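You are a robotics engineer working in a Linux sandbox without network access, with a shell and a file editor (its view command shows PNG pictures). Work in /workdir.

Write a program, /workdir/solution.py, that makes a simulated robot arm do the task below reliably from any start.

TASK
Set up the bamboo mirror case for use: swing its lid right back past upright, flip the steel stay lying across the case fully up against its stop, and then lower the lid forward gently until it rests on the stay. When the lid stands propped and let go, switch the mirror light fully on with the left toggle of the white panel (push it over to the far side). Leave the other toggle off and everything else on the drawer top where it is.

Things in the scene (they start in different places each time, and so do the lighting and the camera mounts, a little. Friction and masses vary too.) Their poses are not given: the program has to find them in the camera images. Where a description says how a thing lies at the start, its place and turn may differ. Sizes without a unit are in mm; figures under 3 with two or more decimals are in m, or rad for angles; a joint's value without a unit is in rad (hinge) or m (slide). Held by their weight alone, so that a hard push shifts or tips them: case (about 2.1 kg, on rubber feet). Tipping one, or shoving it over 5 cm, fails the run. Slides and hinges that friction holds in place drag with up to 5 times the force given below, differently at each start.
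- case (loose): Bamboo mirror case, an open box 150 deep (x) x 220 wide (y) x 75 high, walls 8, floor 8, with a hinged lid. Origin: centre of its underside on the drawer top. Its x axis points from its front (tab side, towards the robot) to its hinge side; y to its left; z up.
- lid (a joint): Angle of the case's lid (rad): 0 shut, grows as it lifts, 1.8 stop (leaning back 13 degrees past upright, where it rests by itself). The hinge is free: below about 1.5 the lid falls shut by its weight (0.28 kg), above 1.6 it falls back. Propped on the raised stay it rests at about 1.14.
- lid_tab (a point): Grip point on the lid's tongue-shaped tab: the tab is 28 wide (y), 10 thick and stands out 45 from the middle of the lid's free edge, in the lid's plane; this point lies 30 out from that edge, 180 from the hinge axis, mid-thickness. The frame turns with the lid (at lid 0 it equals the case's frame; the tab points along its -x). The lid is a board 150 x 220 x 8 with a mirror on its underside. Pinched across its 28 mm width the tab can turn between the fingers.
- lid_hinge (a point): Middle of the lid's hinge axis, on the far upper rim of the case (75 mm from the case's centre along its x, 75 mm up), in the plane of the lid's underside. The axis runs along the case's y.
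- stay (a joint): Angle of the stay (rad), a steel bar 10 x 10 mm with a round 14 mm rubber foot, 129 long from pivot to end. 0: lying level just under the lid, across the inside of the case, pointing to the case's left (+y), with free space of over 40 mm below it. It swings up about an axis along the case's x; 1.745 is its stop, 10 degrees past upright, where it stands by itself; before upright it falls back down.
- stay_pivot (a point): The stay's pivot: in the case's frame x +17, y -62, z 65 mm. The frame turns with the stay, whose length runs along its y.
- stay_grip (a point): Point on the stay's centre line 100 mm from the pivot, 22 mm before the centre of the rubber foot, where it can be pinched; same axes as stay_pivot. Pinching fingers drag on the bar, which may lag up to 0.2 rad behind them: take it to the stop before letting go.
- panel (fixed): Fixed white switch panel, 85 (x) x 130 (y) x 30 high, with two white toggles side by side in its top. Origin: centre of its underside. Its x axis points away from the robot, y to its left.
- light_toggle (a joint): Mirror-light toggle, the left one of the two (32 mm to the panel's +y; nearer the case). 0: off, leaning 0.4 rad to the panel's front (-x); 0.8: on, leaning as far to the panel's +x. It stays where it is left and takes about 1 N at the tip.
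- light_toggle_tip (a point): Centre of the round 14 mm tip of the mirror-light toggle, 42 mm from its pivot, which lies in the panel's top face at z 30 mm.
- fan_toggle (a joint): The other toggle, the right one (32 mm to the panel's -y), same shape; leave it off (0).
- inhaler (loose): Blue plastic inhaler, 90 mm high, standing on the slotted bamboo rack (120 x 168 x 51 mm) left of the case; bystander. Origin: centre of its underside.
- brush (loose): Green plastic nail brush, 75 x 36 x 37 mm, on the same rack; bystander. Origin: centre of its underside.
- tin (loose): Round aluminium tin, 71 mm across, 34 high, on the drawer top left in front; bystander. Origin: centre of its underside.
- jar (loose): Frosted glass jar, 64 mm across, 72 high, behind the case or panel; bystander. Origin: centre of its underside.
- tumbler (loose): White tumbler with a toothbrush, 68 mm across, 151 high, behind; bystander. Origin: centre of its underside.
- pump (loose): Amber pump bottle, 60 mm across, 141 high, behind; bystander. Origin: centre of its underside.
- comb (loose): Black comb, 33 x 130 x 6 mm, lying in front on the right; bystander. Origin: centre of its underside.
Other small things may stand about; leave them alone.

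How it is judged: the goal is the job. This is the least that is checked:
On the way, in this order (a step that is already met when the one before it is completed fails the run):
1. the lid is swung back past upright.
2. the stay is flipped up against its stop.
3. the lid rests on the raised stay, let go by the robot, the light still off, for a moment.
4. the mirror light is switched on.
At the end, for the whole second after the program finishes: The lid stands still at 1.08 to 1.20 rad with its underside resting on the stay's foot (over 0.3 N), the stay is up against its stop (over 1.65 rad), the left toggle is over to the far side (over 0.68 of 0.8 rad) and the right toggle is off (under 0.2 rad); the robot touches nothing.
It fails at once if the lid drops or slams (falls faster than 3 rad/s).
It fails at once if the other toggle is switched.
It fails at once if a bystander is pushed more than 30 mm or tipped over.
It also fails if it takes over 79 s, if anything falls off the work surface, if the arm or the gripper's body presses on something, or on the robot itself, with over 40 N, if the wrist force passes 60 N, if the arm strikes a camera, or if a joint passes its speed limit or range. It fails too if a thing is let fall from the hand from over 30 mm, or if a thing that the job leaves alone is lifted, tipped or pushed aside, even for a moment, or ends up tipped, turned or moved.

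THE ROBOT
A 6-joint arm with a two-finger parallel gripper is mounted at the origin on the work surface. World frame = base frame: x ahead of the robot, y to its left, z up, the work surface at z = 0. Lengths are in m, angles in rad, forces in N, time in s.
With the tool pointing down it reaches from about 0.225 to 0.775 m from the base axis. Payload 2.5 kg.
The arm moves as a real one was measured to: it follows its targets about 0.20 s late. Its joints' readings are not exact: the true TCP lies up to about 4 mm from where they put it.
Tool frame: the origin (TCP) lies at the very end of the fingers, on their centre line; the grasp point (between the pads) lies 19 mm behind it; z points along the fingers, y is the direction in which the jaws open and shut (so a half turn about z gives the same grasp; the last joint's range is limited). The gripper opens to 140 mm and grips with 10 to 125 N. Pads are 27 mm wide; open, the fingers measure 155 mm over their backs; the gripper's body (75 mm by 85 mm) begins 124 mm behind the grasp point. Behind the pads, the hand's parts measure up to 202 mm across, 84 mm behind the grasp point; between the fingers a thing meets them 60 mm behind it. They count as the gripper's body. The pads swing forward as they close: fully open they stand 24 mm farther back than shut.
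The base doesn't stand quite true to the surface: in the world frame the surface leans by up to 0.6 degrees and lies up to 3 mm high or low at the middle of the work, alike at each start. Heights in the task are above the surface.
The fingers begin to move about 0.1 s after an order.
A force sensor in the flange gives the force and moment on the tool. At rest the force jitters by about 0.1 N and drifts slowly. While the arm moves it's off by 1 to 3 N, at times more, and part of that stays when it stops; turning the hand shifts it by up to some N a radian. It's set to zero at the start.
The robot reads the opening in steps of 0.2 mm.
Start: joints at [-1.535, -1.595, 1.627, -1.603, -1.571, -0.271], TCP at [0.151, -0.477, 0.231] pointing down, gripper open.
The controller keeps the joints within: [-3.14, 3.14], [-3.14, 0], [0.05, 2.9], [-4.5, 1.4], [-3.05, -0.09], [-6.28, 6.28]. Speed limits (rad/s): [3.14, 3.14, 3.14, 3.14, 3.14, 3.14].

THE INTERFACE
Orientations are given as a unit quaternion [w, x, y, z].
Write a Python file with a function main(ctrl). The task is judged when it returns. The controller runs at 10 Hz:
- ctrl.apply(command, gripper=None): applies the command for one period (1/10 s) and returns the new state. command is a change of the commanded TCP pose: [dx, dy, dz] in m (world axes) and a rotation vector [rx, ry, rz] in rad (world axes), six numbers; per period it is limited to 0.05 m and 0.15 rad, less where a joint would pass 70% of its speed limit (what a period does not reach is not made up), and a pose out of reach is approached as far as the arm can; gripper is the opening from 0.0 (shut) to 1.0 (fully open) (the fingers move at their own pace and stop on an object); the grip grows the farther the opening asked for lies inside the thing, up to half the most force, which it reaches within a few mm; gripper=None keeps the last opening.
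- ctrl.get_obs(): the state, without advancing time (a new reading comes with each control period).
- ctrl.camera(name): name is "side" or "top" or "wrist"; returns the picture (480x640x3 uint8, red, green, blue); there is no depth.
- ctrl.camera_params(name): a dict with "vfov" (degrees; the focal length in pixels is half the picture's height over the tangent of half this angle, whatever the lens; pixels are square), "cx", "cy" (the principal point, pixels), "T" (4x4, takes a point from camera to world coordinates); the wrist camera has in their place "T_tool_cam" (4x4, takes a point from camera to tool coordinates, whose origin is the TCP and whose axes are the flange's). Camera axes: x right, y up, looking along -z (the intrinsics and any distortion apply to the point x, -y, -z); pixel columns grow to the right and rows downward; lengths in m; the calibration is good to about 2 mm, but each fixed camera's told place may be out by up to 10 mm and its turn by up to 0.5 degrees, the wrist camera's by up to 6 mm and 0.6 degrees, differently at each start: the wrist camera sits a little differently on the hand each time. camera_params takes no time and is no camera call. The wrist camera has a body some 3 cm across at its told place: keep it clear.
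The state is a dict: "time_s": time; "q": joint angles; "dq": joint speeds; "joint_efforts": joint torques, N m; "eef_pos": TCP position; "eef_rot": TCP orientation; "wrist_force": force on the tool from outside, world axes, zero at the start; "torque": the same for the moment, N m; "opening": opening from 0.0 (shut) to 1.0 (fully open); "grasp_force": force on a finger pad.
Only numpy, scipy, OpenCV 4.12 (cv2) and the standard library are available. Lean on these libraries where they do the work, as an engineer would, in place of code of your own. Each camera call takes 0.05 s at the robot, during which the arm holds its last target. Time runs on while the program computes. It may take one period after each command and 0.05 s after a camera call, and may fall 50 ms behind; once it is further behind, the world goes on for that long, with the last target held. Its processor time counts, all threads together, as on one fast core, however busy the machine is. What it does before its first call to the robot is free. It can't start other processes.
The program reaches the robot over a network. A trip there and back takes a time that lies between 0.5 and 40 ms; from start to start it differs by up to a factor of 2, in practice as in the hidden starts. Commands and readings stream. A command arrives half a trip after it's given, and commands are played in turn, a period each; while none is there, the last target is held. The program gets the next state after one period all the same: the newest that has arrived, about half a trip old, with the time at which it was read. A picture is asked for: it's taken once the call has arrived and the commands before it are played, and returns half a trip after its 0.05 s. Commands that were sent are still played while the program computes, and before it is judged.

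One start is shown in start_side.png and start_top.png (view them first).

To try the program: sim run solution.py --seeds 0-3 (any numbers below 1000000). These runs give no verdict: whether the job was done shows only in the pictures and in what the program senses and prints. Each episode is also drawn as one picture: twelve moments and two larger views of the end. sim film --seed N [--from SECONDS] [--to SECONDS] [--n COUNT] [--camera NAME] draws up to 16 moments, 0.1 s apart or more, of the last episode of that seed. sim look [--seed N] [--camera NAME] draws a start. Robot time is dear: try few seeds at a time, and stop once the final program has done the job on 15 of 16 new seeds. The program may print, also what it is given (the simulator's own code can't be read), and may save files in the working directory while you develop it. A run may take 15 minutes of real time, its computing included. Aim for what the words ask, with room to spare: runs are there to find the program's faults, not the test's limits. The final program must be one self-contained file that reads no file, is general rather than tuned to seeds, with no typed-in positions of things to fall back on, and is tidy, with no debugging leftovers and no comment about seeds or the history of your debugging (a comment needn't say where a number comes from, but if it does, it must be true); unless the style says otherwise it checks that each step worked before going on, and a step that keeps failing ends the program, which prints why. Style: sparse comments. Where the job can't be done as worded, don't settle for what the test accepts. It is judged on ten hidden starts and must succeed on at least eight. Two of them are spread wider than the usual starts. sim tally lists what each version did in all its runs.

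```bash
cd /workdir; ls -la; sim --help; nproc; python3 -c "import sys;print(sys.version)"; pip list 2>/dev/null
```

View /workdir/start_side.png

View /workdir/start_top.png

```text
total 824
drwxr-xr-x  3 agent agent   4096 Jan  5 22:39 .
drwxr-xr-x 23 root  root    4096 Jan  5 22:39 ..
drwxr-xr-x  2 agent agent   4096 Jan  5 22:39 pics
-rw-r--r--  1 agent agent 399084 Jan  1  1970 start_side.png
-rw-r--r--  1 agent agent 429340 Jan  1  1970 start_top.png
usage: sim [-h] {run,look,film,tally} ...

positional arguments:
  {run,look,film,tally}

options:
  -h, --help            show this help message and exit
4
3.13.15 (main, Aug  5 2026, 12:25:43) [GCC 15.3.0]
```

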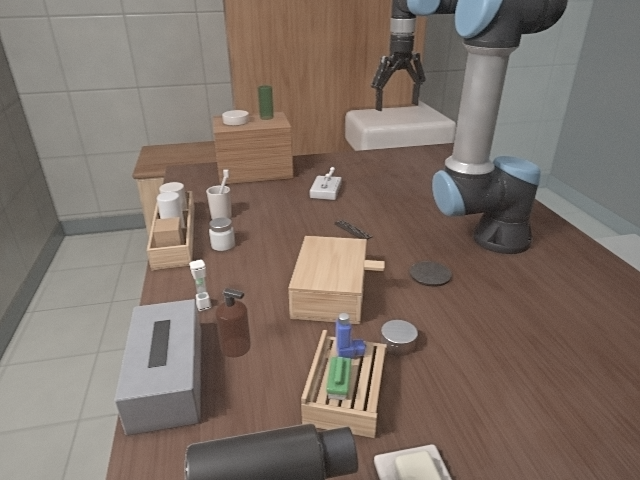

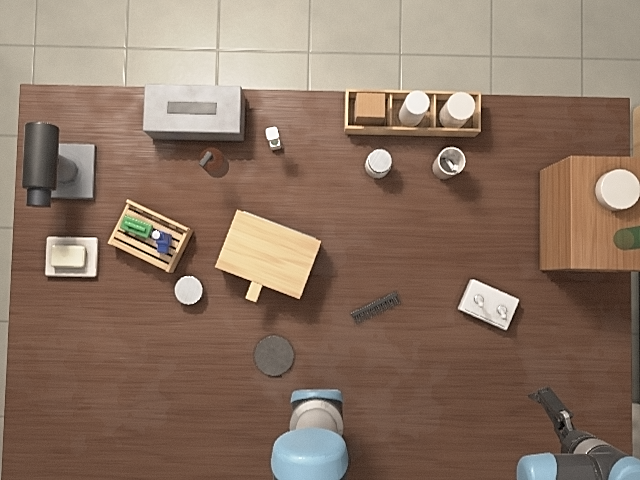

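```bash
cd /workdir; ls -la . pics; for c in run look film tally; do sim $c --help; done; python3 -c "import cv2, scipy, numpy; print(cv2.__version__, scipy.__version__, numpy.__version__)"; python3 -c "import matplotlib"
```

```bash
cd /workdir; for s in 0 1 2 3 4 5 6 7; do sim look --seed $s --camera top; done; sim look --seed 0 --camera wrist; ls pics
```

```text
.:
total 824
drwxr-xr-x  3 agent agent   4096 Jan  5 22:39 .
drwxr-xr-x 23 root  root    4096 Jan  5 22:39 ..
drwxr-xr-x  2 agent agent   4096 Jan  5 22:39 pics
-rw-r--r--  1 agent agent 399084 Jan  1  1970 start_side.png
-rw-r--r--  1 agent agent 429340 Jan  1  1970 start_top.png

pics:
total 8
drwxr-xr-x 2 agent agent 4096 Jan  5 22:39 .
drwxr-xr-x 3 agent agent 4096 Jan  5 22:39 ..
usage: sim run [-h] [--seeds SEEDS] [--film] program

positional arguments:
  program

options:
  -h, --help     show this help message and exit
  --seeds SEEDS
  --film
usage: sim look [-h] [--seed SEED] [--camera CAMERA]

options:
  -h, --help       show this help message and exit
  --seed SEED
  --camera CAMERA
usage: sim film [-h] [--seed SEED] [--from START] [--to STOP] [--n N]
                [--camera CAMERA]

options:
  -h, --help       show this help message and exit
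  --seed SEED
  --from START
  --to STOP
  --n N
  --camera CAMERA
usage: sim tally [-h] [program]

positional arguments:
  program

options:
  -h, --help  show this help message and exit
4.12.0 1.16.1 2.3.5
Traceback (most recent call last):
  File "<string>", line 1, in <module>
    import matplotlib
ModuleNotFoundError: No module named 'matplotlib'
```

```text
picture: /workdir/pics/look_1.png
picture: /workdir/pics/look_2.png
picture: /workdir/pics/look_3.png
picture: /workdir/pics/look_4.png
picture: /workdir/pics/look_5.png
picture: /workdir/pics/look_6.png
picture: /workdir/pics/look_7.png
picture: /workdir/pics/look_8.png
picture: /workdir/pics/look_9.png
look_1.png
look_2.png
look_3.png
look_4.png
look_5.png
look_6.png
look_7.png
look_8.png
look_9.png
```

```bash
cd /workdir; python3 -c "
import cv2,numpy as np
I=[cv2.imread(f'pics/look_{i}.png') for i in range(1,10)]
print(I[0].shape)
cv2.imwrite('m.png',np.vstack([np.hstack(I[k:k+3]) for k in (0,3,6)]))"
```

View /workdir/m.png

```text
(480, 640, 3)
```

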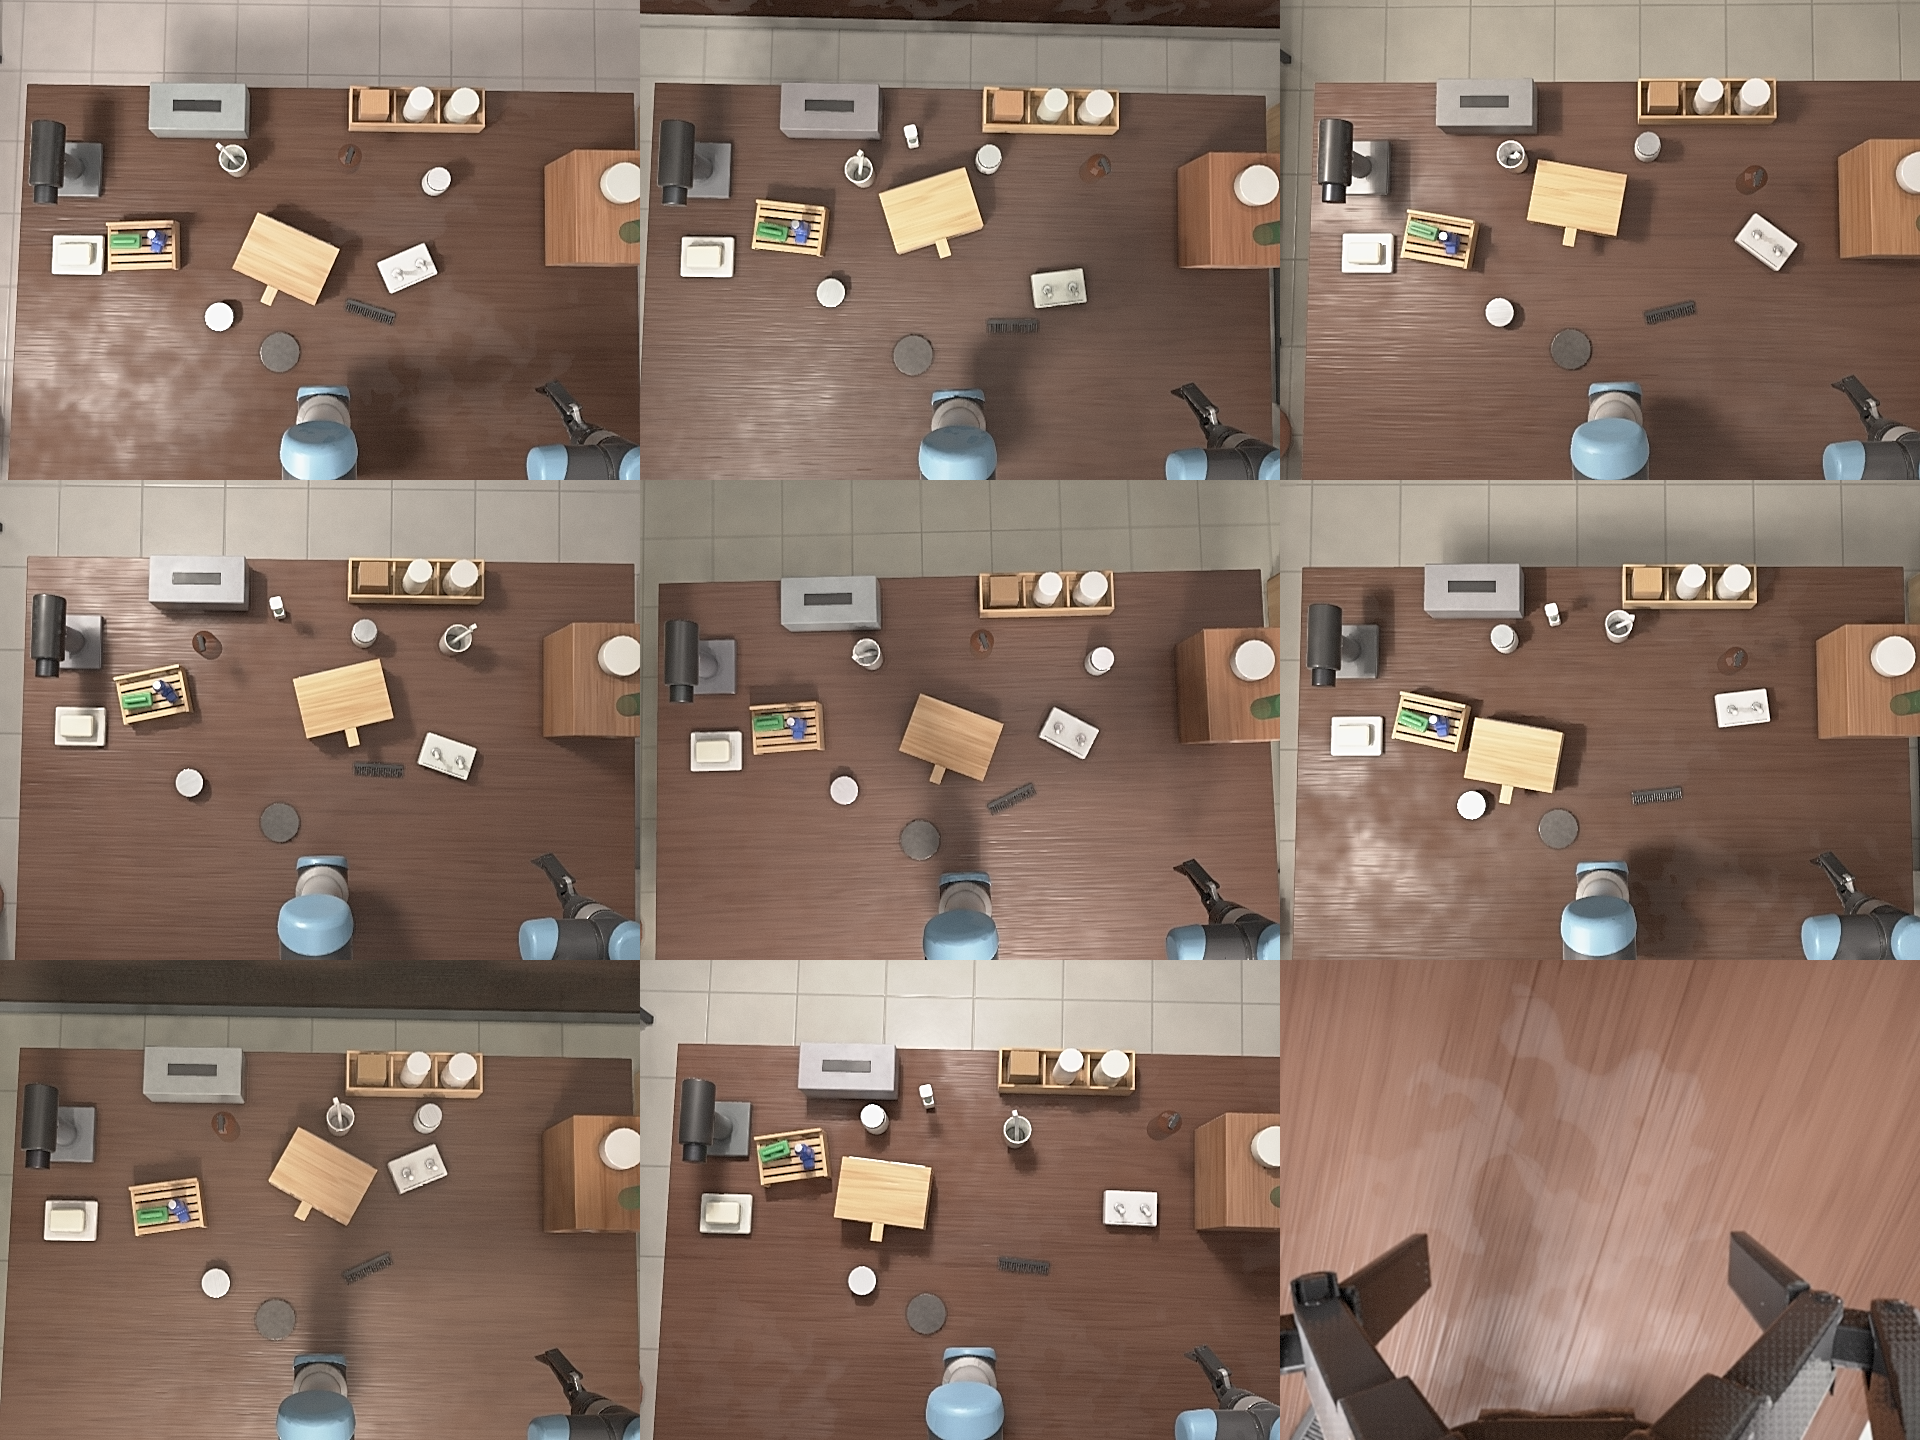

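```bash
cd /workdir; mkdir -p d; cat > probe.py <<'E'
import numpy as np, pickle, time
def main(ctrl):
    np.set_printoptions(precision=4,suppress=True)
    o=ctrl.get_obs(); print(o)
    P={n:ctrl.camera_params(n) for n in ('side','top','wrist')}
    print(P)
E
sim run probe.py --seeds 0
```

```text
seed 0: ran (1.3 s)
  peaks (forces smoothed over 0.04 s; joint_speed as a share of its limit): {'wrist_N': 0.01, 'joint_speed': 0.0}
  printed:
    {'time_s': 0.0, 'q': array([-1.5353, -1.5945,  1.6272, -1.6035, -1.5708, -0.2714]), 'dq': array([ 0.0005, -0.0001, -0.0001, -0.0012,  0.0004, -0.0004]), 'joint_efforts': array([  0.0792, -22.7331, -23.6978,  -2.6321,  -0.0005,   0.0016]), 'eef_pos': array([ 0.151 , -0.4766,  0.2312]), 'eef_rot': array([-0.    ,  0.8069, -0.5907, -0.    ]), 'wrist_force': array([0., 0., 0.]), 'torque': array([-0.    , -0.0007,  0.0004]), 'grasp_force': 0.0, 'opening': 1.0006857142857142}
    {'side': {'vfov': 53.73499423987652, 'cx': 314.9317343321197, 'cy': 240.44601619952482, 'T': array([[-0.9824, -0.0895,  0.164 ,  0.7144],
           [ 0.1868, -0.4863,  0.8536,  1.0022],
           [ 0.0033,  0.8692,  0.4944,  0.6397],
           [ 0.    ,  0.    ,  0.    ,  1.    ]])}, 'top': {'vfov': 44.04799643597556, 'cx': 320.35798354137586, 'cy': 248.1209713223995, 'T': array([[ 0.0083,  0.9983, -0.0573,  0.4389],
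           [-1.    ,  0.0082, -0.0021,  0.0151],
           [-0.0016,  0.0574,  0.9984,  1.5315],
           [ 0.    ,  0.    ,  0.    ,  1.    ]])}, 'wrist': {'vfov': 56.95345493456232, 'cx': 319.4099221578692, 'cy': 237.854698017168, 'T_tool_cam': array([[-0.0004,  0.9801,  0.1984,  0.0661],
           [ 1.    ,  0.0002,  0.001 ,  0.011 ],
           [ 0.0009,  0.1984, -0.9801, -0.223 ],
           [ 0.    ,  0.    ,  0.    ,  1.    ]])}}
1 run
```

```bash
cd /workdir; cat > base.py <<'E'
import cv2
import numpy as np
from scipy.ndimage import map_coordinates
from scipy.optimize import least_squares
from scipy.spatial.transform import Rotation as Rot

cv2.setNumThreads(1)
DT = 0.1
STROKE = 0.140


def rot(axis, angle):
    return Rot.from_euler(axis, angle).as_matrix()


def pose(R, p):
    T = np.eye(4)
    T[:3, :3], T[:3, 3] = R, p
    return T


def carry(T, pts):
    return np.asarray(pts) @ T[:3, :3].T + T[:3, 3]


def down(yaw):
    return rot('z', yaw) @ rot('x', np.pi)


class View:
    def __init__(self, image, params, T):
        self.image, self.T = image, T
        self.f = image.shape[0] / 2 / np.tan(np.radians(params['vfov']) / 2)
        self.centre = np.array([params['cx'], params['cy']])

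    def project(self, pts):
        c = (np.asarray(pts) - self.T[:3, 3]) @ self.T[:3, :3]
        return self.centre + self.f * c[..., :2] * [1, -1] / -c[..., 2:]


def search(view, feature, boxes, height, y_range):
    cell = 0.004
    xs, ys = np.arange(0.1, 0.95, cell), np.arange(*y_range, cell)
    grid = np.stack(np.broadcast_arrays(xs[:, None], ys[None], height), -1)
    plan = cv2.remap(feature, view.project(grid).astype(np.float32), None, cv2.INTER_LINEAR, borderMode=cv2.BORDER_REPLICATE)
    n = int(max(np.hypot(abs(x) + a, b) for x, a, b in boxes) / cell) + 6
    offsets = np.moveaxis(np.mgrid[-n:n + 1, -n:n + 1], 0, -1) * cell
    best = (-np.inf,)
    for yaw in np.radians(np.arange(-80, 81, 4)):
        u, v = np.moveaxis(offsets @ rot('z', yaw)[:2, :2], -1, 0)
        dist = np.min([np.maximum(abs(u - x) - a, abs(v) - b) for x, a, b in boxes], 0)
        inside = np.clip(0.5 - dist / cell, 0, 1)
        support = (dist < 0.016) / np.count_nonzero(dist < 0.016)
        share = (inside * support).sum()
        mean, square = (cv2.filter2D(a, -1, support) for a in (plan, plan * plan))
        score = cv2.filter2D(plan, -1, (inside - share) * support)
        score /= np.sqrt((square - mean * mean + 9) * share * (1 - share))
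        _, peak, _, (j, i) = cv2.minMaxLoc(score)
        best = max(best, (peak, xs[i], ys[j], yaw))
    return best

def coarse(top):
    rgb = cv2.GaussianBlur(top.image, (0, 0), 0.8).astype(np.float32)
    c = search(top, rgb[..., 1] - rgb[..., 2], [(0, .075, .11), (-.0975, .0225, .014)], 0.083, (-0.45, 0.6))
    p = search(top, rgb.min(2), [(0, .0425, .065)], 0.03, (-0.7, c[2]))
    return c, p


class Arm:
    def __init__(self, ctrl):
        self.ctrl = ctrl
        self.obs = ctrl.get_obs()
        self.p, self.R = self.tcp[:3, 3], self.tcp[:3, :3]

    @property
    def tcp(self):
        return pose(Rot.from_quat(self.obs['eef_rot'], scalar_first=True).as_matrix(), self.obs['eef_pos'])

    def step(self, p=None, R=None, gap=None):
        p = self.p if p is None else p
        R = self.R if R is None else R
        turn = Rot.from_matrix(R @ self.R.T).as_rotvec()
        self.obs = self.ctrl.apply(np.r_[p - self.p, turn], None if gap is None else gap / STROKE)
        self.p, self.R = p, R

    def settle(self):
        for k in range(12):
            self.step()
            if k >= 2 and np.abs(self.obs['dq']).max() < 0.006:
                break

    def move(self, p, R=None, speed=0.35, gap=None):
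        p0, R0 = self.p, self.R
        R = R0 if R is None else R
        turn = Rot.from_matrix(R @ R0.T).as_rotvec()
        n = int(np.ceil(max(np.linalg.norm(p - p0) / speed, np.linalg.norm(turn) / 0.9, 0.5) / DT))
        for s in (1 - np.cos(np.pi * np.arange(1, n + 1) / n)) / 2:
            self.step(p0 + s * (p - p0), Rot.from_rotvec(s * turn).as_matrix() @ R0, gap)
E
cat > t1.py <<'E'
from base import *
import time
P={'vfov': 44.048, 'cx': 320.36, 'cy': 248.12}
T=np.array([[ 0.0083,  0.9983, -0.0573,  0.4389],[-1.,0.0082,-0.0021,0.0151],[-0.0016,0.0574,0.9984,1.5315],[0,0,0,1]])
for i in range(1,9):
    t=time.time(); print(np.round(coarse(View(cv2.imread(f'pics/look_{i}.png')[...,::-1].copy(),P,T)),3).tolist(),time.time()-t)
E
python3 t1.py
cat base.py > probe.py; cat >> probe.py <<'E'
import pickle, os
def main(ctrl):
    np.set_printoptions(precision=4,suppress=True,linewidth=200)
    a=Arm(ctrl)
    P={n:ctrl.camera_params(n) for n in ('side','top','wrist')}
    top=ctrl.camera('top'); side=ctrl.camera('side')
    c,p=coarse(View(top,P['top'],P['top']['T'])); print(c,p)
    Tc=P['wrist']['T_tool_cam']; V=[]
    a.move(a.p+[0,0,.08])
    for o,yaw,z in [(c,-1.57,.28),(c,-1.57,.2),(c,0,.28),(c,0,.2),(c,0,.15),(c,1.57,.2),(c,0,.28),(p,0,.25),(p,-1.57,.25),(p,-1.57,.13)]:
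        R=down(o[3]+yaw); t=np.array([o[1],o[2],z])-R@[.04,0,0]
        a.move(t,R); t0=a.obs['time_s']; a.settle(); print(t0,a.obs['time_s'],a.tcp[:3,3]-t,Rot.from_matrix(a.tcp[:3,:3]@R.T).as_rotvec(),a.obs['q'],a.obs['wrist_force'])
        V.append((ctrl.camera('wrist'),a.tcp,a.obs['q']))
    pickle.dump((P,top,side,c,p,V),open(f'd/v_{c[1]:.3f}.pk','wb'))
E
sim run probe.py --seeds 0-2; ls d
```

```text
[[0.909, 0.496, 0.106, -0.419], [0.944, 0.476, -0.2, 0.419]] 0.6059601306915283
[[0.906, 0.616, 0.09, 0.279], [0.909, 0.428, -0.228, 0.14]] 0.5627627372741699
[[0.913, 0.648, 0.078, -0.14], [0.902, 0.544, -0.4, -0.628]] 0.5493605136871338
[[0.908, 0.596, -0.034, 0.279], [0.924, 0.46, -0.3, -0.349]] 0.554664134979248
[[0.897, 0.5, 0.042, -0.349], [0.938, 0.516, -0.256, -0.489]] 0.5605041980743408
[[0.888, 0.456, 0.23, -0.14], [0.945, 0.58, -0.34, 0.14]] 0.595672607421875
[[0.877, 0.604, 0.014, -0.489], [0.936, 0.628, -0.228, 0.419]] 0.5633258819580078
[[0.912, 0.56, 0.21, -0.14], [0.924, 0.532, -0.412, 0.0]] 0.6117889881134033
seed 0: ran (21.32 s, 0.57 s of it while the program computed)
  peaks (forces smoothed over 0.04 s; joint_speed as a share of its limit): {'wrist_N': 1.73, 'joint_speed': 0.68}
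  printed:
    (0.9094778299331665, np.float64(0.49600000000000033), np.float64(0.10600000000000048), np.float64(-0.4188790204786391)) (0.9452562928199768, np.float64(0.4760000000000003), np.float64(-0.1999999999999995), np.float64(0.4188790204786391))
    3.2917 3.7917 [-0.0062 -0.0107  0.0005] [-0.0001  0.0001  0.0002] [-0.0041 -1.5349  1.4412 -1.477  -1.5708  1.9845] [ 5.2915 -3.4596 -0.3263]
    4.3583 4.9583 [-0.0061 -0.0105  0.0006] [-0.      0.0001 -0.    ] [-0.0038 -1.533   1.6435 -1.6811 -1.5708  1.9851] [ 5.2587 -3.1704 -0.1081]
    6.825 7.425 [-0.0061 -0.0105  0.0005] [-0.     -0.     -0.0003] [-0.0494 -1.6717  1.5732 -1.4723 -1.5708  0.3698] [-7.1773 -1.5083 -0.6029]
    7.9833 8.5833 [-0.0061 -0.0105  0.0006] [-0.  0. -0.] [-0.0493 -1.671   1.7767 -1.6765 -1.5708  0.3696] [-7.3254 -1.4559  0.2116]
    9.1417 9.6417 [-0.0061 -0.0105  0.0007] [-0.      0.0001 -0.    ] [-0.0493 -1.6503  1.8874 -1.8079 -1.5708  0.3696] [-7.0393 -1.9562 -0.0261]
    11.5 12.1 [-0.0061 -0.0105  0.0005] [ 0.0001 -0.     -0.0003] [-0.1608 -1.6453  1.7538 -1.6792 -1.5707 -1.3116] [ -8.7695 -14.3247  -0.5127]
    13.9583 14.5583 [-0.0061 -0.0105  0.0005] [-0.      0.      0.0002] [-0.0494 -1.6717  1.5732 -1.4723 -1.5708  0.3694] [-7.3117 -2.0657 -0.0497]
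    15.6167 16.3167 [-0.0048  0.0034  0.0018] [-0.     -0.0001 -0.0228] [-0.736  -1.6341  1.6124 -1.5492 -1.5708 -1.132 ] [-10.9493  -7.4613  -0.0489]
    18.1833 18.7833 [-0.0048  0.0034  0.0018] [-0.0001 -0.0001 -0.0225] [-0.62   -1.6384  1.6163 -1.5489 -1.5708  0.5536] [-1.0052  0.0485  0.067 ]
    19.35 19.95 [-0.0048  0.0034  0.0019] [-0.     -0.     -0.0226] [-0.6199 -1.6001  1.8899 -1.8606 -1.5708  0.5538] [-1.0745  0.1089  0.3344]
seed 1: ran (20.95 s, 0.53 s of it while the program computed)
  peaks (forces smoothed over 0.04 s; joint_speed as a share of its limit): {'wrist_N': 1.68, 'joint_speed': 0.46}
  printed:
    (0.9138389825820923, np.float64(0.6120000000000004), np.float64(0.09000000000000047), np.float64(0.3490658503988659)) (0.9061541557312012, np.float64(0.42800000000000027), np.float64(-0.22799999999999954), np.float64(0.13962634015954636))
    3.3417 3.8417 [-0.0076 -0.0102  0.0005] [-0.  0.  0.] [-0.0282 -1.3379  1.2154 -1.4484 -1.5708  1.1926] [ 0.1551  0.299  -0.1988]
    4.4 5.0 [-0.0075 -0.0101  0.0006] [-0.      0.0001 -0.0001] [-0.0281 -1.3414  1.4241 -1.6535 -1.5708  1.1929] [0.2426 0.1254 0.4551]
    6.8667 7.3667 [-0.0075 -0.0101  0.0005] [ 0.      0.0001 -0.0006] [-0.1207 -1.4171  1.3114 -1.465  -1.5708 -0.4691] [ 0.904   8.7509 -0.0204]
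    7.925 8.525 [-0.0075 -0.0101  0.0006] [-0.  0.  0.] [-0.1206 -1.4178  1.5164 -1.6693 -1.5708 -0.4697] [0.9635 8.822  0.1549]
    9.0833 9.5833 [-0.0075 -0.0101  0.0007] [0.     0.0001 0.    ] [-0.1206 -1.399   1.6233 -1.795  -1.5708 -0.4697] [0.967  8.8081 0.2245]
    11.4417 11.9417 [-0.0075 -0.0101  0.0005] [ 0.     -0.     -0.0006] [-0.1497 -1.2994  1.3711 -1.6425 -1.5708 -2.0681] [-7.5793  9.45   -0.2441]
    13.8083 14.3083 [-0.0074 -0.0101  0.0005] [-0.0001 -0.      0.0006] [-0.1207 -1.4171  1.3114 -1.4651 -1.5709 -0.4703] [1.4286 8.9446 0.0084]
    15.4667 16.0667 [-0.0066 -0.0086  0.0007] [-0.     -0.      0.0001] [-0.8661 -1.7125  1.685  -1.5433 -1.5708 -1.0058] [ 1.4818  7.9416 -0.0642]
    17.925 18.425 [-0.0067 -0.0087  0.0007] [-0.      0.      0.0006] [-0.7382 -1.6928  1.6681 -1.546  -1.5708  0.6916] [-0.9801 -0.7665  0.2941]
    18.9917 19.5917 [-0.0067 -0.0087  0.0008] [ 0.0001  0.0001 -0.    ] [-0.7382 -1.6545  1.9439 -1.8601 -1.5708  0.6921] [-0.6099 -0.7545  0.1139]
seed 2: ran (21.44 s, 0.53 s of it while the program computed)
  peaks (forces smoothed over 0.04 s; joint_speed as a share of its limit): {'wrist_N': 1.69, 'joint_speed': 0.49}
  printed:
    (0.9122508764266968, np.float64(0.6400000000000005), np.float64(0.10200000000000048), np.float64(-0.20943951023931956)) (0.9129153490066528, np.float64(0.5360000000000004), np.float64(-0.36399999999999966), np.float64(-0.6283185307179586))
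    3.4333 3.9333 [-0.01   -0.0124  0.0007] [-0.     -0.0001  0.0002] [-0.0083 -1.2089  1.0448 -1.4067 -1.5708  1.771 ] [-0.9135 -1.0823  0.1306]
    4.4917 5.0917 [-0.0099 -0.0123  0.0007] [-0.0001  0.0001 -0.0001] [-0.0081 -1.2208  1.2658 -1.6157 -1.5709  1.7714] [-0.4987 -0.8499  0.2586]
    6.9583 7.4583 [-0.0099 -0.0123  0.0006] [-0.     -0.     -0.0005] [-0.0612 -1.3461  1.2254 -1.4502 -1.5708  0.1488] [-0.1965  2.5722 -0.0778]
    8.0167 8.6167 [-0.0099 -0.0123  0.0007] [-0.  0. -0.] [-0.0612 -1.3496  1.434  -1.6552 -1.5708  0.1482] [-0.1019  1.8084  0.0642]
    9.175 9.675 [-0.0099 -0.0123  0.0008] [ 0.  0. -0.] [-0.0612 -1.3323  1.5413 -1.7798 -1.5708  0.1482] [-0.3839  2.2855  0.4691]
    11.5333 12.1333 [-0.0099 -0.0123  0.0007] [ 0.0001 -0.0001 -0.0002] [-0.1354 -1.2891  1.3573 -1.6391 -1.5707 -1.4957] [-3.0113  2.8052 -0.162 ]
    14.0 14.6 [-0.0099 -0.0123  0.0006] [ 0.     -0.      0.0002] [-0.0613 -1.3461  1.2255 -1.4502 -1.5708  0.148 ] [ 0.1761  2.0869 -0.2892]
    16.0583 16.5583 [-0.0093 -0.0093  0.0008] [0.     0.     0.0002] [-0.8389 -1.3356  1.2887 -1.5239 -1.5708 -0.2107] [0.4282 1.5088 0.0599]
    18.4167 18.9167 [-0.0093 -0.0095  0.0008] [-0.      0.0001  0.0006] [-0.7635 -1.2287  1.1487 -1.4908 -1.5708  1.4343] [-1.8686 -1.1935  0.0741]
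    19.4833 20.0833 [-0.0093 -0.0096  0.001 ] [-0.      0.     -0.0001] [-0.7636 -1.2081  1.428  -1.7907 -1.5708  1.4348] [-1.4469 -1.0842 -0.0231]
seed 0 drawn, picture: /workdir/pics/film_4_0.png
seed 1 drawn, picture: /workdir/pics/film_4_1.png
seed 2 drawn, picture: /workdir/pics/film_4_2.png
3 run
v_0.496.pk
v_0.612.pk
v_0.640.pk
```

```bash
cd /workdir; python3 -c "
import cv2,numpy as np,pickle,glob
R=[]
for f in sorted(glob.glob('d/v_*')):
    V=pickle.load(open(f,'rb'))[-1]
    R.append(np.hstack([V[k][0][...,::-1] for k in (1,3,9)]))
cv2.imwrite('m.png',np.vstack(R))"
```

View /workdir/m.png

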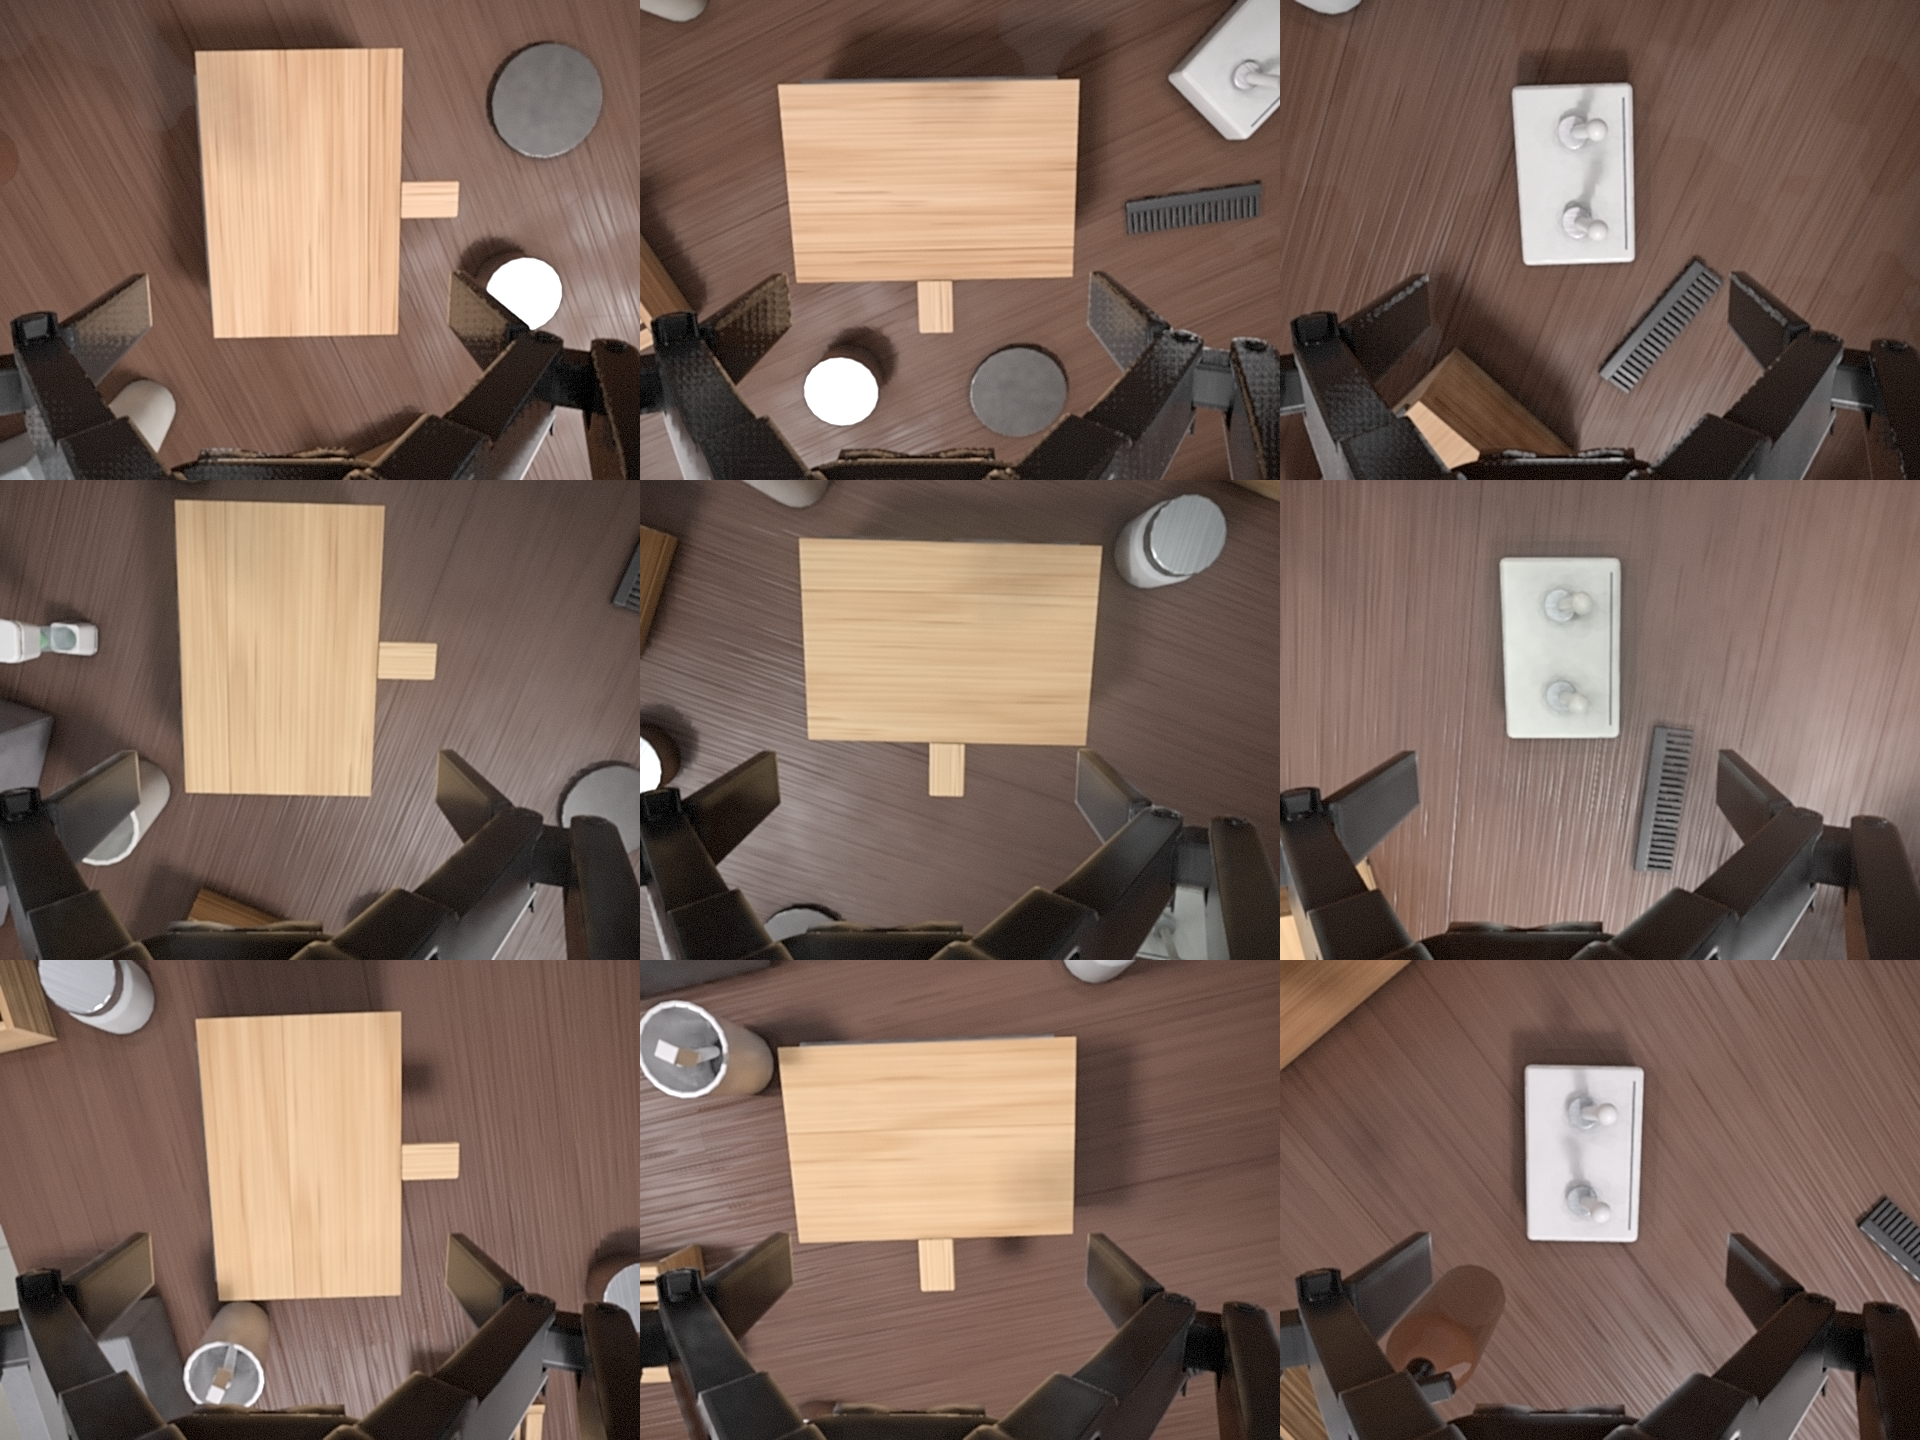

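```bash
cd /workdir; cat > fit.py <<'E'
from base import *
def outline(edges, z):
    pts, normals = [], []
    for a, b in np.array(edges, float):
        length = np.linalg.norm(b - a)
        t = (b - a) / length
        for s in np.linspace(0.005, length - 0.005, max(4, int(length / 0.007))):
            pts.append([*(a + s * t), z]); normals.append([t[1], -t[0], 0])
    return np.array(pts), np.array(normals)
def poly(c,z): return outline(list(zip(c,c[1:]+c[:1])),z)
LID=poly([(.075,-.11),(.075,.11),(-.075,.11),(-.075,.014),(-.12,.014),(-.12,-.014),(-.075,-.014),(-.075,-.11)],.083)
PAN=poly([(.0425,-.065),(.0425,.065),(-.0425,.065),(-.0425,-.065)],.028)
def nudge(v): return pose(Rot.from_rotvec(v[3:]).as_matrix(), v[:3])
def fit(shots,params,Tc,T0,model,sig_cam):
    pts,nrm=model
    sig=np.r_[.05,.05,.003,.008,.008,.2,sig_cam]
    x=np.zeros(12)
    G=[cv2.GaussianBlur(s[0][...,1].astype(np.float32),(0,0),1.0) for s in shots]
    def proj(x,p):
        w=carry(T0@nudge(x[:6]),p); M=Tc@nudge(x[6:])
        return np.array([View(s[0],params,s[1]@M).project(w) for s in shots])
    for reach in (28,8,3):
        uv=proj(x,pts); n=proj(x,pts+.001*nrm)-uv; n/=np.linalg.norm(n,axis=-1,keepdims=True)
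        s=np.arange(-reach,reach+.1,.25)
        found=[];ok=[]
        for g,u,d in zip(G,uv,n):
            line=(u[:,None]+s[None,:,None]*d[:,None]).astype(np.float32)
            f=lambda o: cv2.remap(g,(line+o*d[:,None]).astype(np.float32),None,cv2.INTER_CUBIC,borderMode=cv2.BORDER_REPLICATE)
            drop=f(-1)-f(1); k=drop.argmax(1)
            found.append(u+s[k,None]*d); ok.append((drop.max(1)>10)&(k>0)&(k<len(s)-1))
        found=np.array(found);ok=np.array(ok)
        res=lambda x:((proj(x,pts)-found)*n).sum(-1)
        x=least_squares(lambda x:np.r_[res(x)[ok]/1.0,x/sig],x,x_scale=sig,loss='soft_l1',max_nfev=12).x
    r=res(x)
    return T0@nudge(x[:6]),x,(ok&(abs(r)<1.5)).mean(),r,ok
if __name__=='__main__':
  import pickle,glob,time
  np.set_printoptions(precision=2,suppress=True,linewidth=200)
  for f in sorted(glob.glob('d/v_*')):
    P,top,side,c,p,V=pickle.load(open(f,'rb')); Tc=P['wrist']['T_tool_cam']; print(Tc[:3,3]*1e3,P['wrist']['vfov'])
    for ks in [range(7),(1,3),(1,3,5),(0,1,3),(0,4),(1,5),(0,3,4)]:
        t=time.time()
        T,x,q,r,ok=fit([V[k] for k in ks],P['wrist'],Tc,pose(rot('z',c[3]),[c[1],c[2],0]),LID,[.003]*3+[.006]*3)
        print(ks,T[:3,3]*1e3,x[3:]*1e3,round(q,2),r[ok].std().round(2),round(time.time()-t,2))
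    for ks in [(7,8,9),(7,),(8,),(9,)]:
        T,y,q,r,ok=fit([V[k] for k in ks],P['wrist'],Tc@nudge(x[6:]),pose(rot('z',p[3]),[p[1],p[2],0]),PAN,[1e-5]*6)
        print(' P',ks,T[:3,3]*1e3,y[3:6]*1e3,round(q,2),r[ok].std().round(2))
E
python3 fit.py
```

```text
[  66.12   10.96 -223.05] 56.95345493456232
range(0, 7) [496.61 103.85   0.91] [ -2.51  -2.33  18.14  -4.2    3.79  -0.42   0.3  -12.39  -1.55] 0.98 0.4 0.08
(1, 3) [496.67 104.02   0.95] [ 0.91 -4.2  17.56 -1.6   2.86 -0.52  2.41 -5.4  -1.08] 0.97 0.28 0.03
(1, 3, 5) [496.72 103.87   0.95] [ 0.38 -4.14 17.51 -2.2   2.85 -0.51  2.79 -6.89 -1.23] 0.98 0.28 0.04
(0, 1, 3) [496.59 103.76   1.02] [ -2.95  -3.98  18.04  -3.6    1.94  -0.67   5.15 -10.93  -1.41] 0.98 0.3 0.04
(0, 4) [497.17 103.37   0.82] [ 4.38 -7.02 17.03 -0.59  3.28 -0.36  3.42 -3.   -0.72] 0.97 0.39 0.03
(1, 5) [496.74 103.77   0.98] [-0.   -4.83 17.08 -1.45  3.24 -0.51  1.75 -4.66 -1.01] 1.0 0.22 0.03
(0, 3, 4) [496.88 103.92   0.79] [ 0.26 -2.66 17.68 -3.16  4.   -0.29  0.31 -9.32 -1.41] 0.97 0.39 0.04
 P (7, 8, 9) [ 480.76 -202.68   -0.46] [-2.    1.84  8.98] 1.0 0.31
 P (7,) [ 480.96 -202.4     0.88] [-0.36  0.33  9.22] 1.0 0.12
 P (8,) [ 480.97 -202.49    0.74] [-0.15 -0.17  8.48] 1.0 0.11
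 P (9,) [ 480.6  -202.87   -0.79] [-0.66 -0.48  8.74] 1.0 0.14
[  66.12   10.95 -223.05] 56.95345493456232
range(0, 7) [622.01  78.36   0.42] [ -3.18  -3.1  -23.67   3.14   3.05   0.     0.09  -5.04  -0.7 ] 1.0 0.28 0.07
(1, 3) [621.99  78.55   0.43] [ -0.92  -3.96 -23.73   3.59   2.05  -0.09   2.64  -3.54  -0.42] 1.0 0.18 0.03
(1, 3, 5) [622.05  78.43   0.41] [ -1.47  -5.4  -23.76   3.67   1.2   -0.19   5.08  -3.67  -0.43] 1.0 0.21 0.04
(0, 1, 3) [622.1   78.46   0.45] [ -2.91  -4.6  -23.48   2.26   1.45  -0.19   4.41  -7.17  -0.78] 1.0 0.18 0.03
(0, 4) [622.1   78.25   0.36] [ -2.91  -5.5  -23.51   2.9    1.68  -0.07   4.31  -6.07  -0.68] 0.99 0.23 0.03
(1, 5) [622.02  78.4    0.37] [ -1.77  -5.76 -23.88   3.65   1.49  -0.11   4.46  -3.78  -0.44] 1.0 0.19 0.03
(0, 3, 4) [622.16  78.62   0.34] [ -2.47  -2.78 -23.42   2.88   3.39   0.11  -0.24  -5.25  -0.65] 0.99 0.22 0.04
 P (7, 8, 9) [ 435.75 -247.79   -1.2 ] [-1.71  0.87  0.64] 1.0 0.25
 P (7,) [ 435.97 -247.77   -0.35] [-0.94  0.1  -0.01] 1.0 0.16
 P (8,) [ 435.68 -247.46   -0.31] [-0.59 -0.52 -0.76] 1.0 0.16
 P (9,) [ 435.67 -247.95   -1.4 ] [0.24 0.54 1.13] 1.0 0.18
[  66.11   10.95 -223.05] 56.95345493456232
range(0, 7) [636.05 101.55  -0.26] [-4.2  -0.66 33.43 -1.62  4.41  0.79 -1.01  0.33 -0.31] 0.99 0.35 0.07
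(1, 3) [636.14 101.73  -0.28] [-1.85 -3.02 33.26 -0.95  3.16  0.75  1.92  2.23  0.19] 1.0 0.26 0.03
(1, 3, 5) [636.18 101.55  -0.26] [-2.25 -3.44 33.58 -0.97  3.2   0.72  2.28  2.04  0.14] 1.0 0.28 0.04
(0, 1, 3) [636.22 101.62  -0.23] [-3.09 -4.34 33.04 -1.62  2.51  0.63  3.83  0.45 -0.17] 1.0 0.26 0.04
(0, 4) [636.13 101.19  -0.33] [-2.31 -6.24 33.47 -0.22  2.    0.69  6.13  3.22  0.44] 0.97 0.34 0.03
(1, 5) [636.13 101.55  -0.27] [-1.22 -3.43 33.25 -0.67  3.5   0.75  1.59  3.    0.34] 1.0 0.26 0.03
(0, 3, 4) [636.31 101.68  -0.34] [-3.38 -2.36 33.64 -1.31  4.24  0.87 -0.27  1.55  0.03] 0.98 0.34 0.04
 P (7, 8, 9) [ 532.4  -371.68   -1.21] [ -3.35   1.73 -18.48] 1.0 0.37
 P (7,) [ 532.92 -371.6     0.49] [ -1.01   0.64 -18.13] 1.0 0.18
 P (8,) [ 532.54 -371.49    0.5 ] [ -0.52  -0.12 -17.79] 1.0 0.13
 P (9,) [ 532.19 -371.9    -1.83] [ -1.54   0.02 -18.91] 1.0 0.16
```

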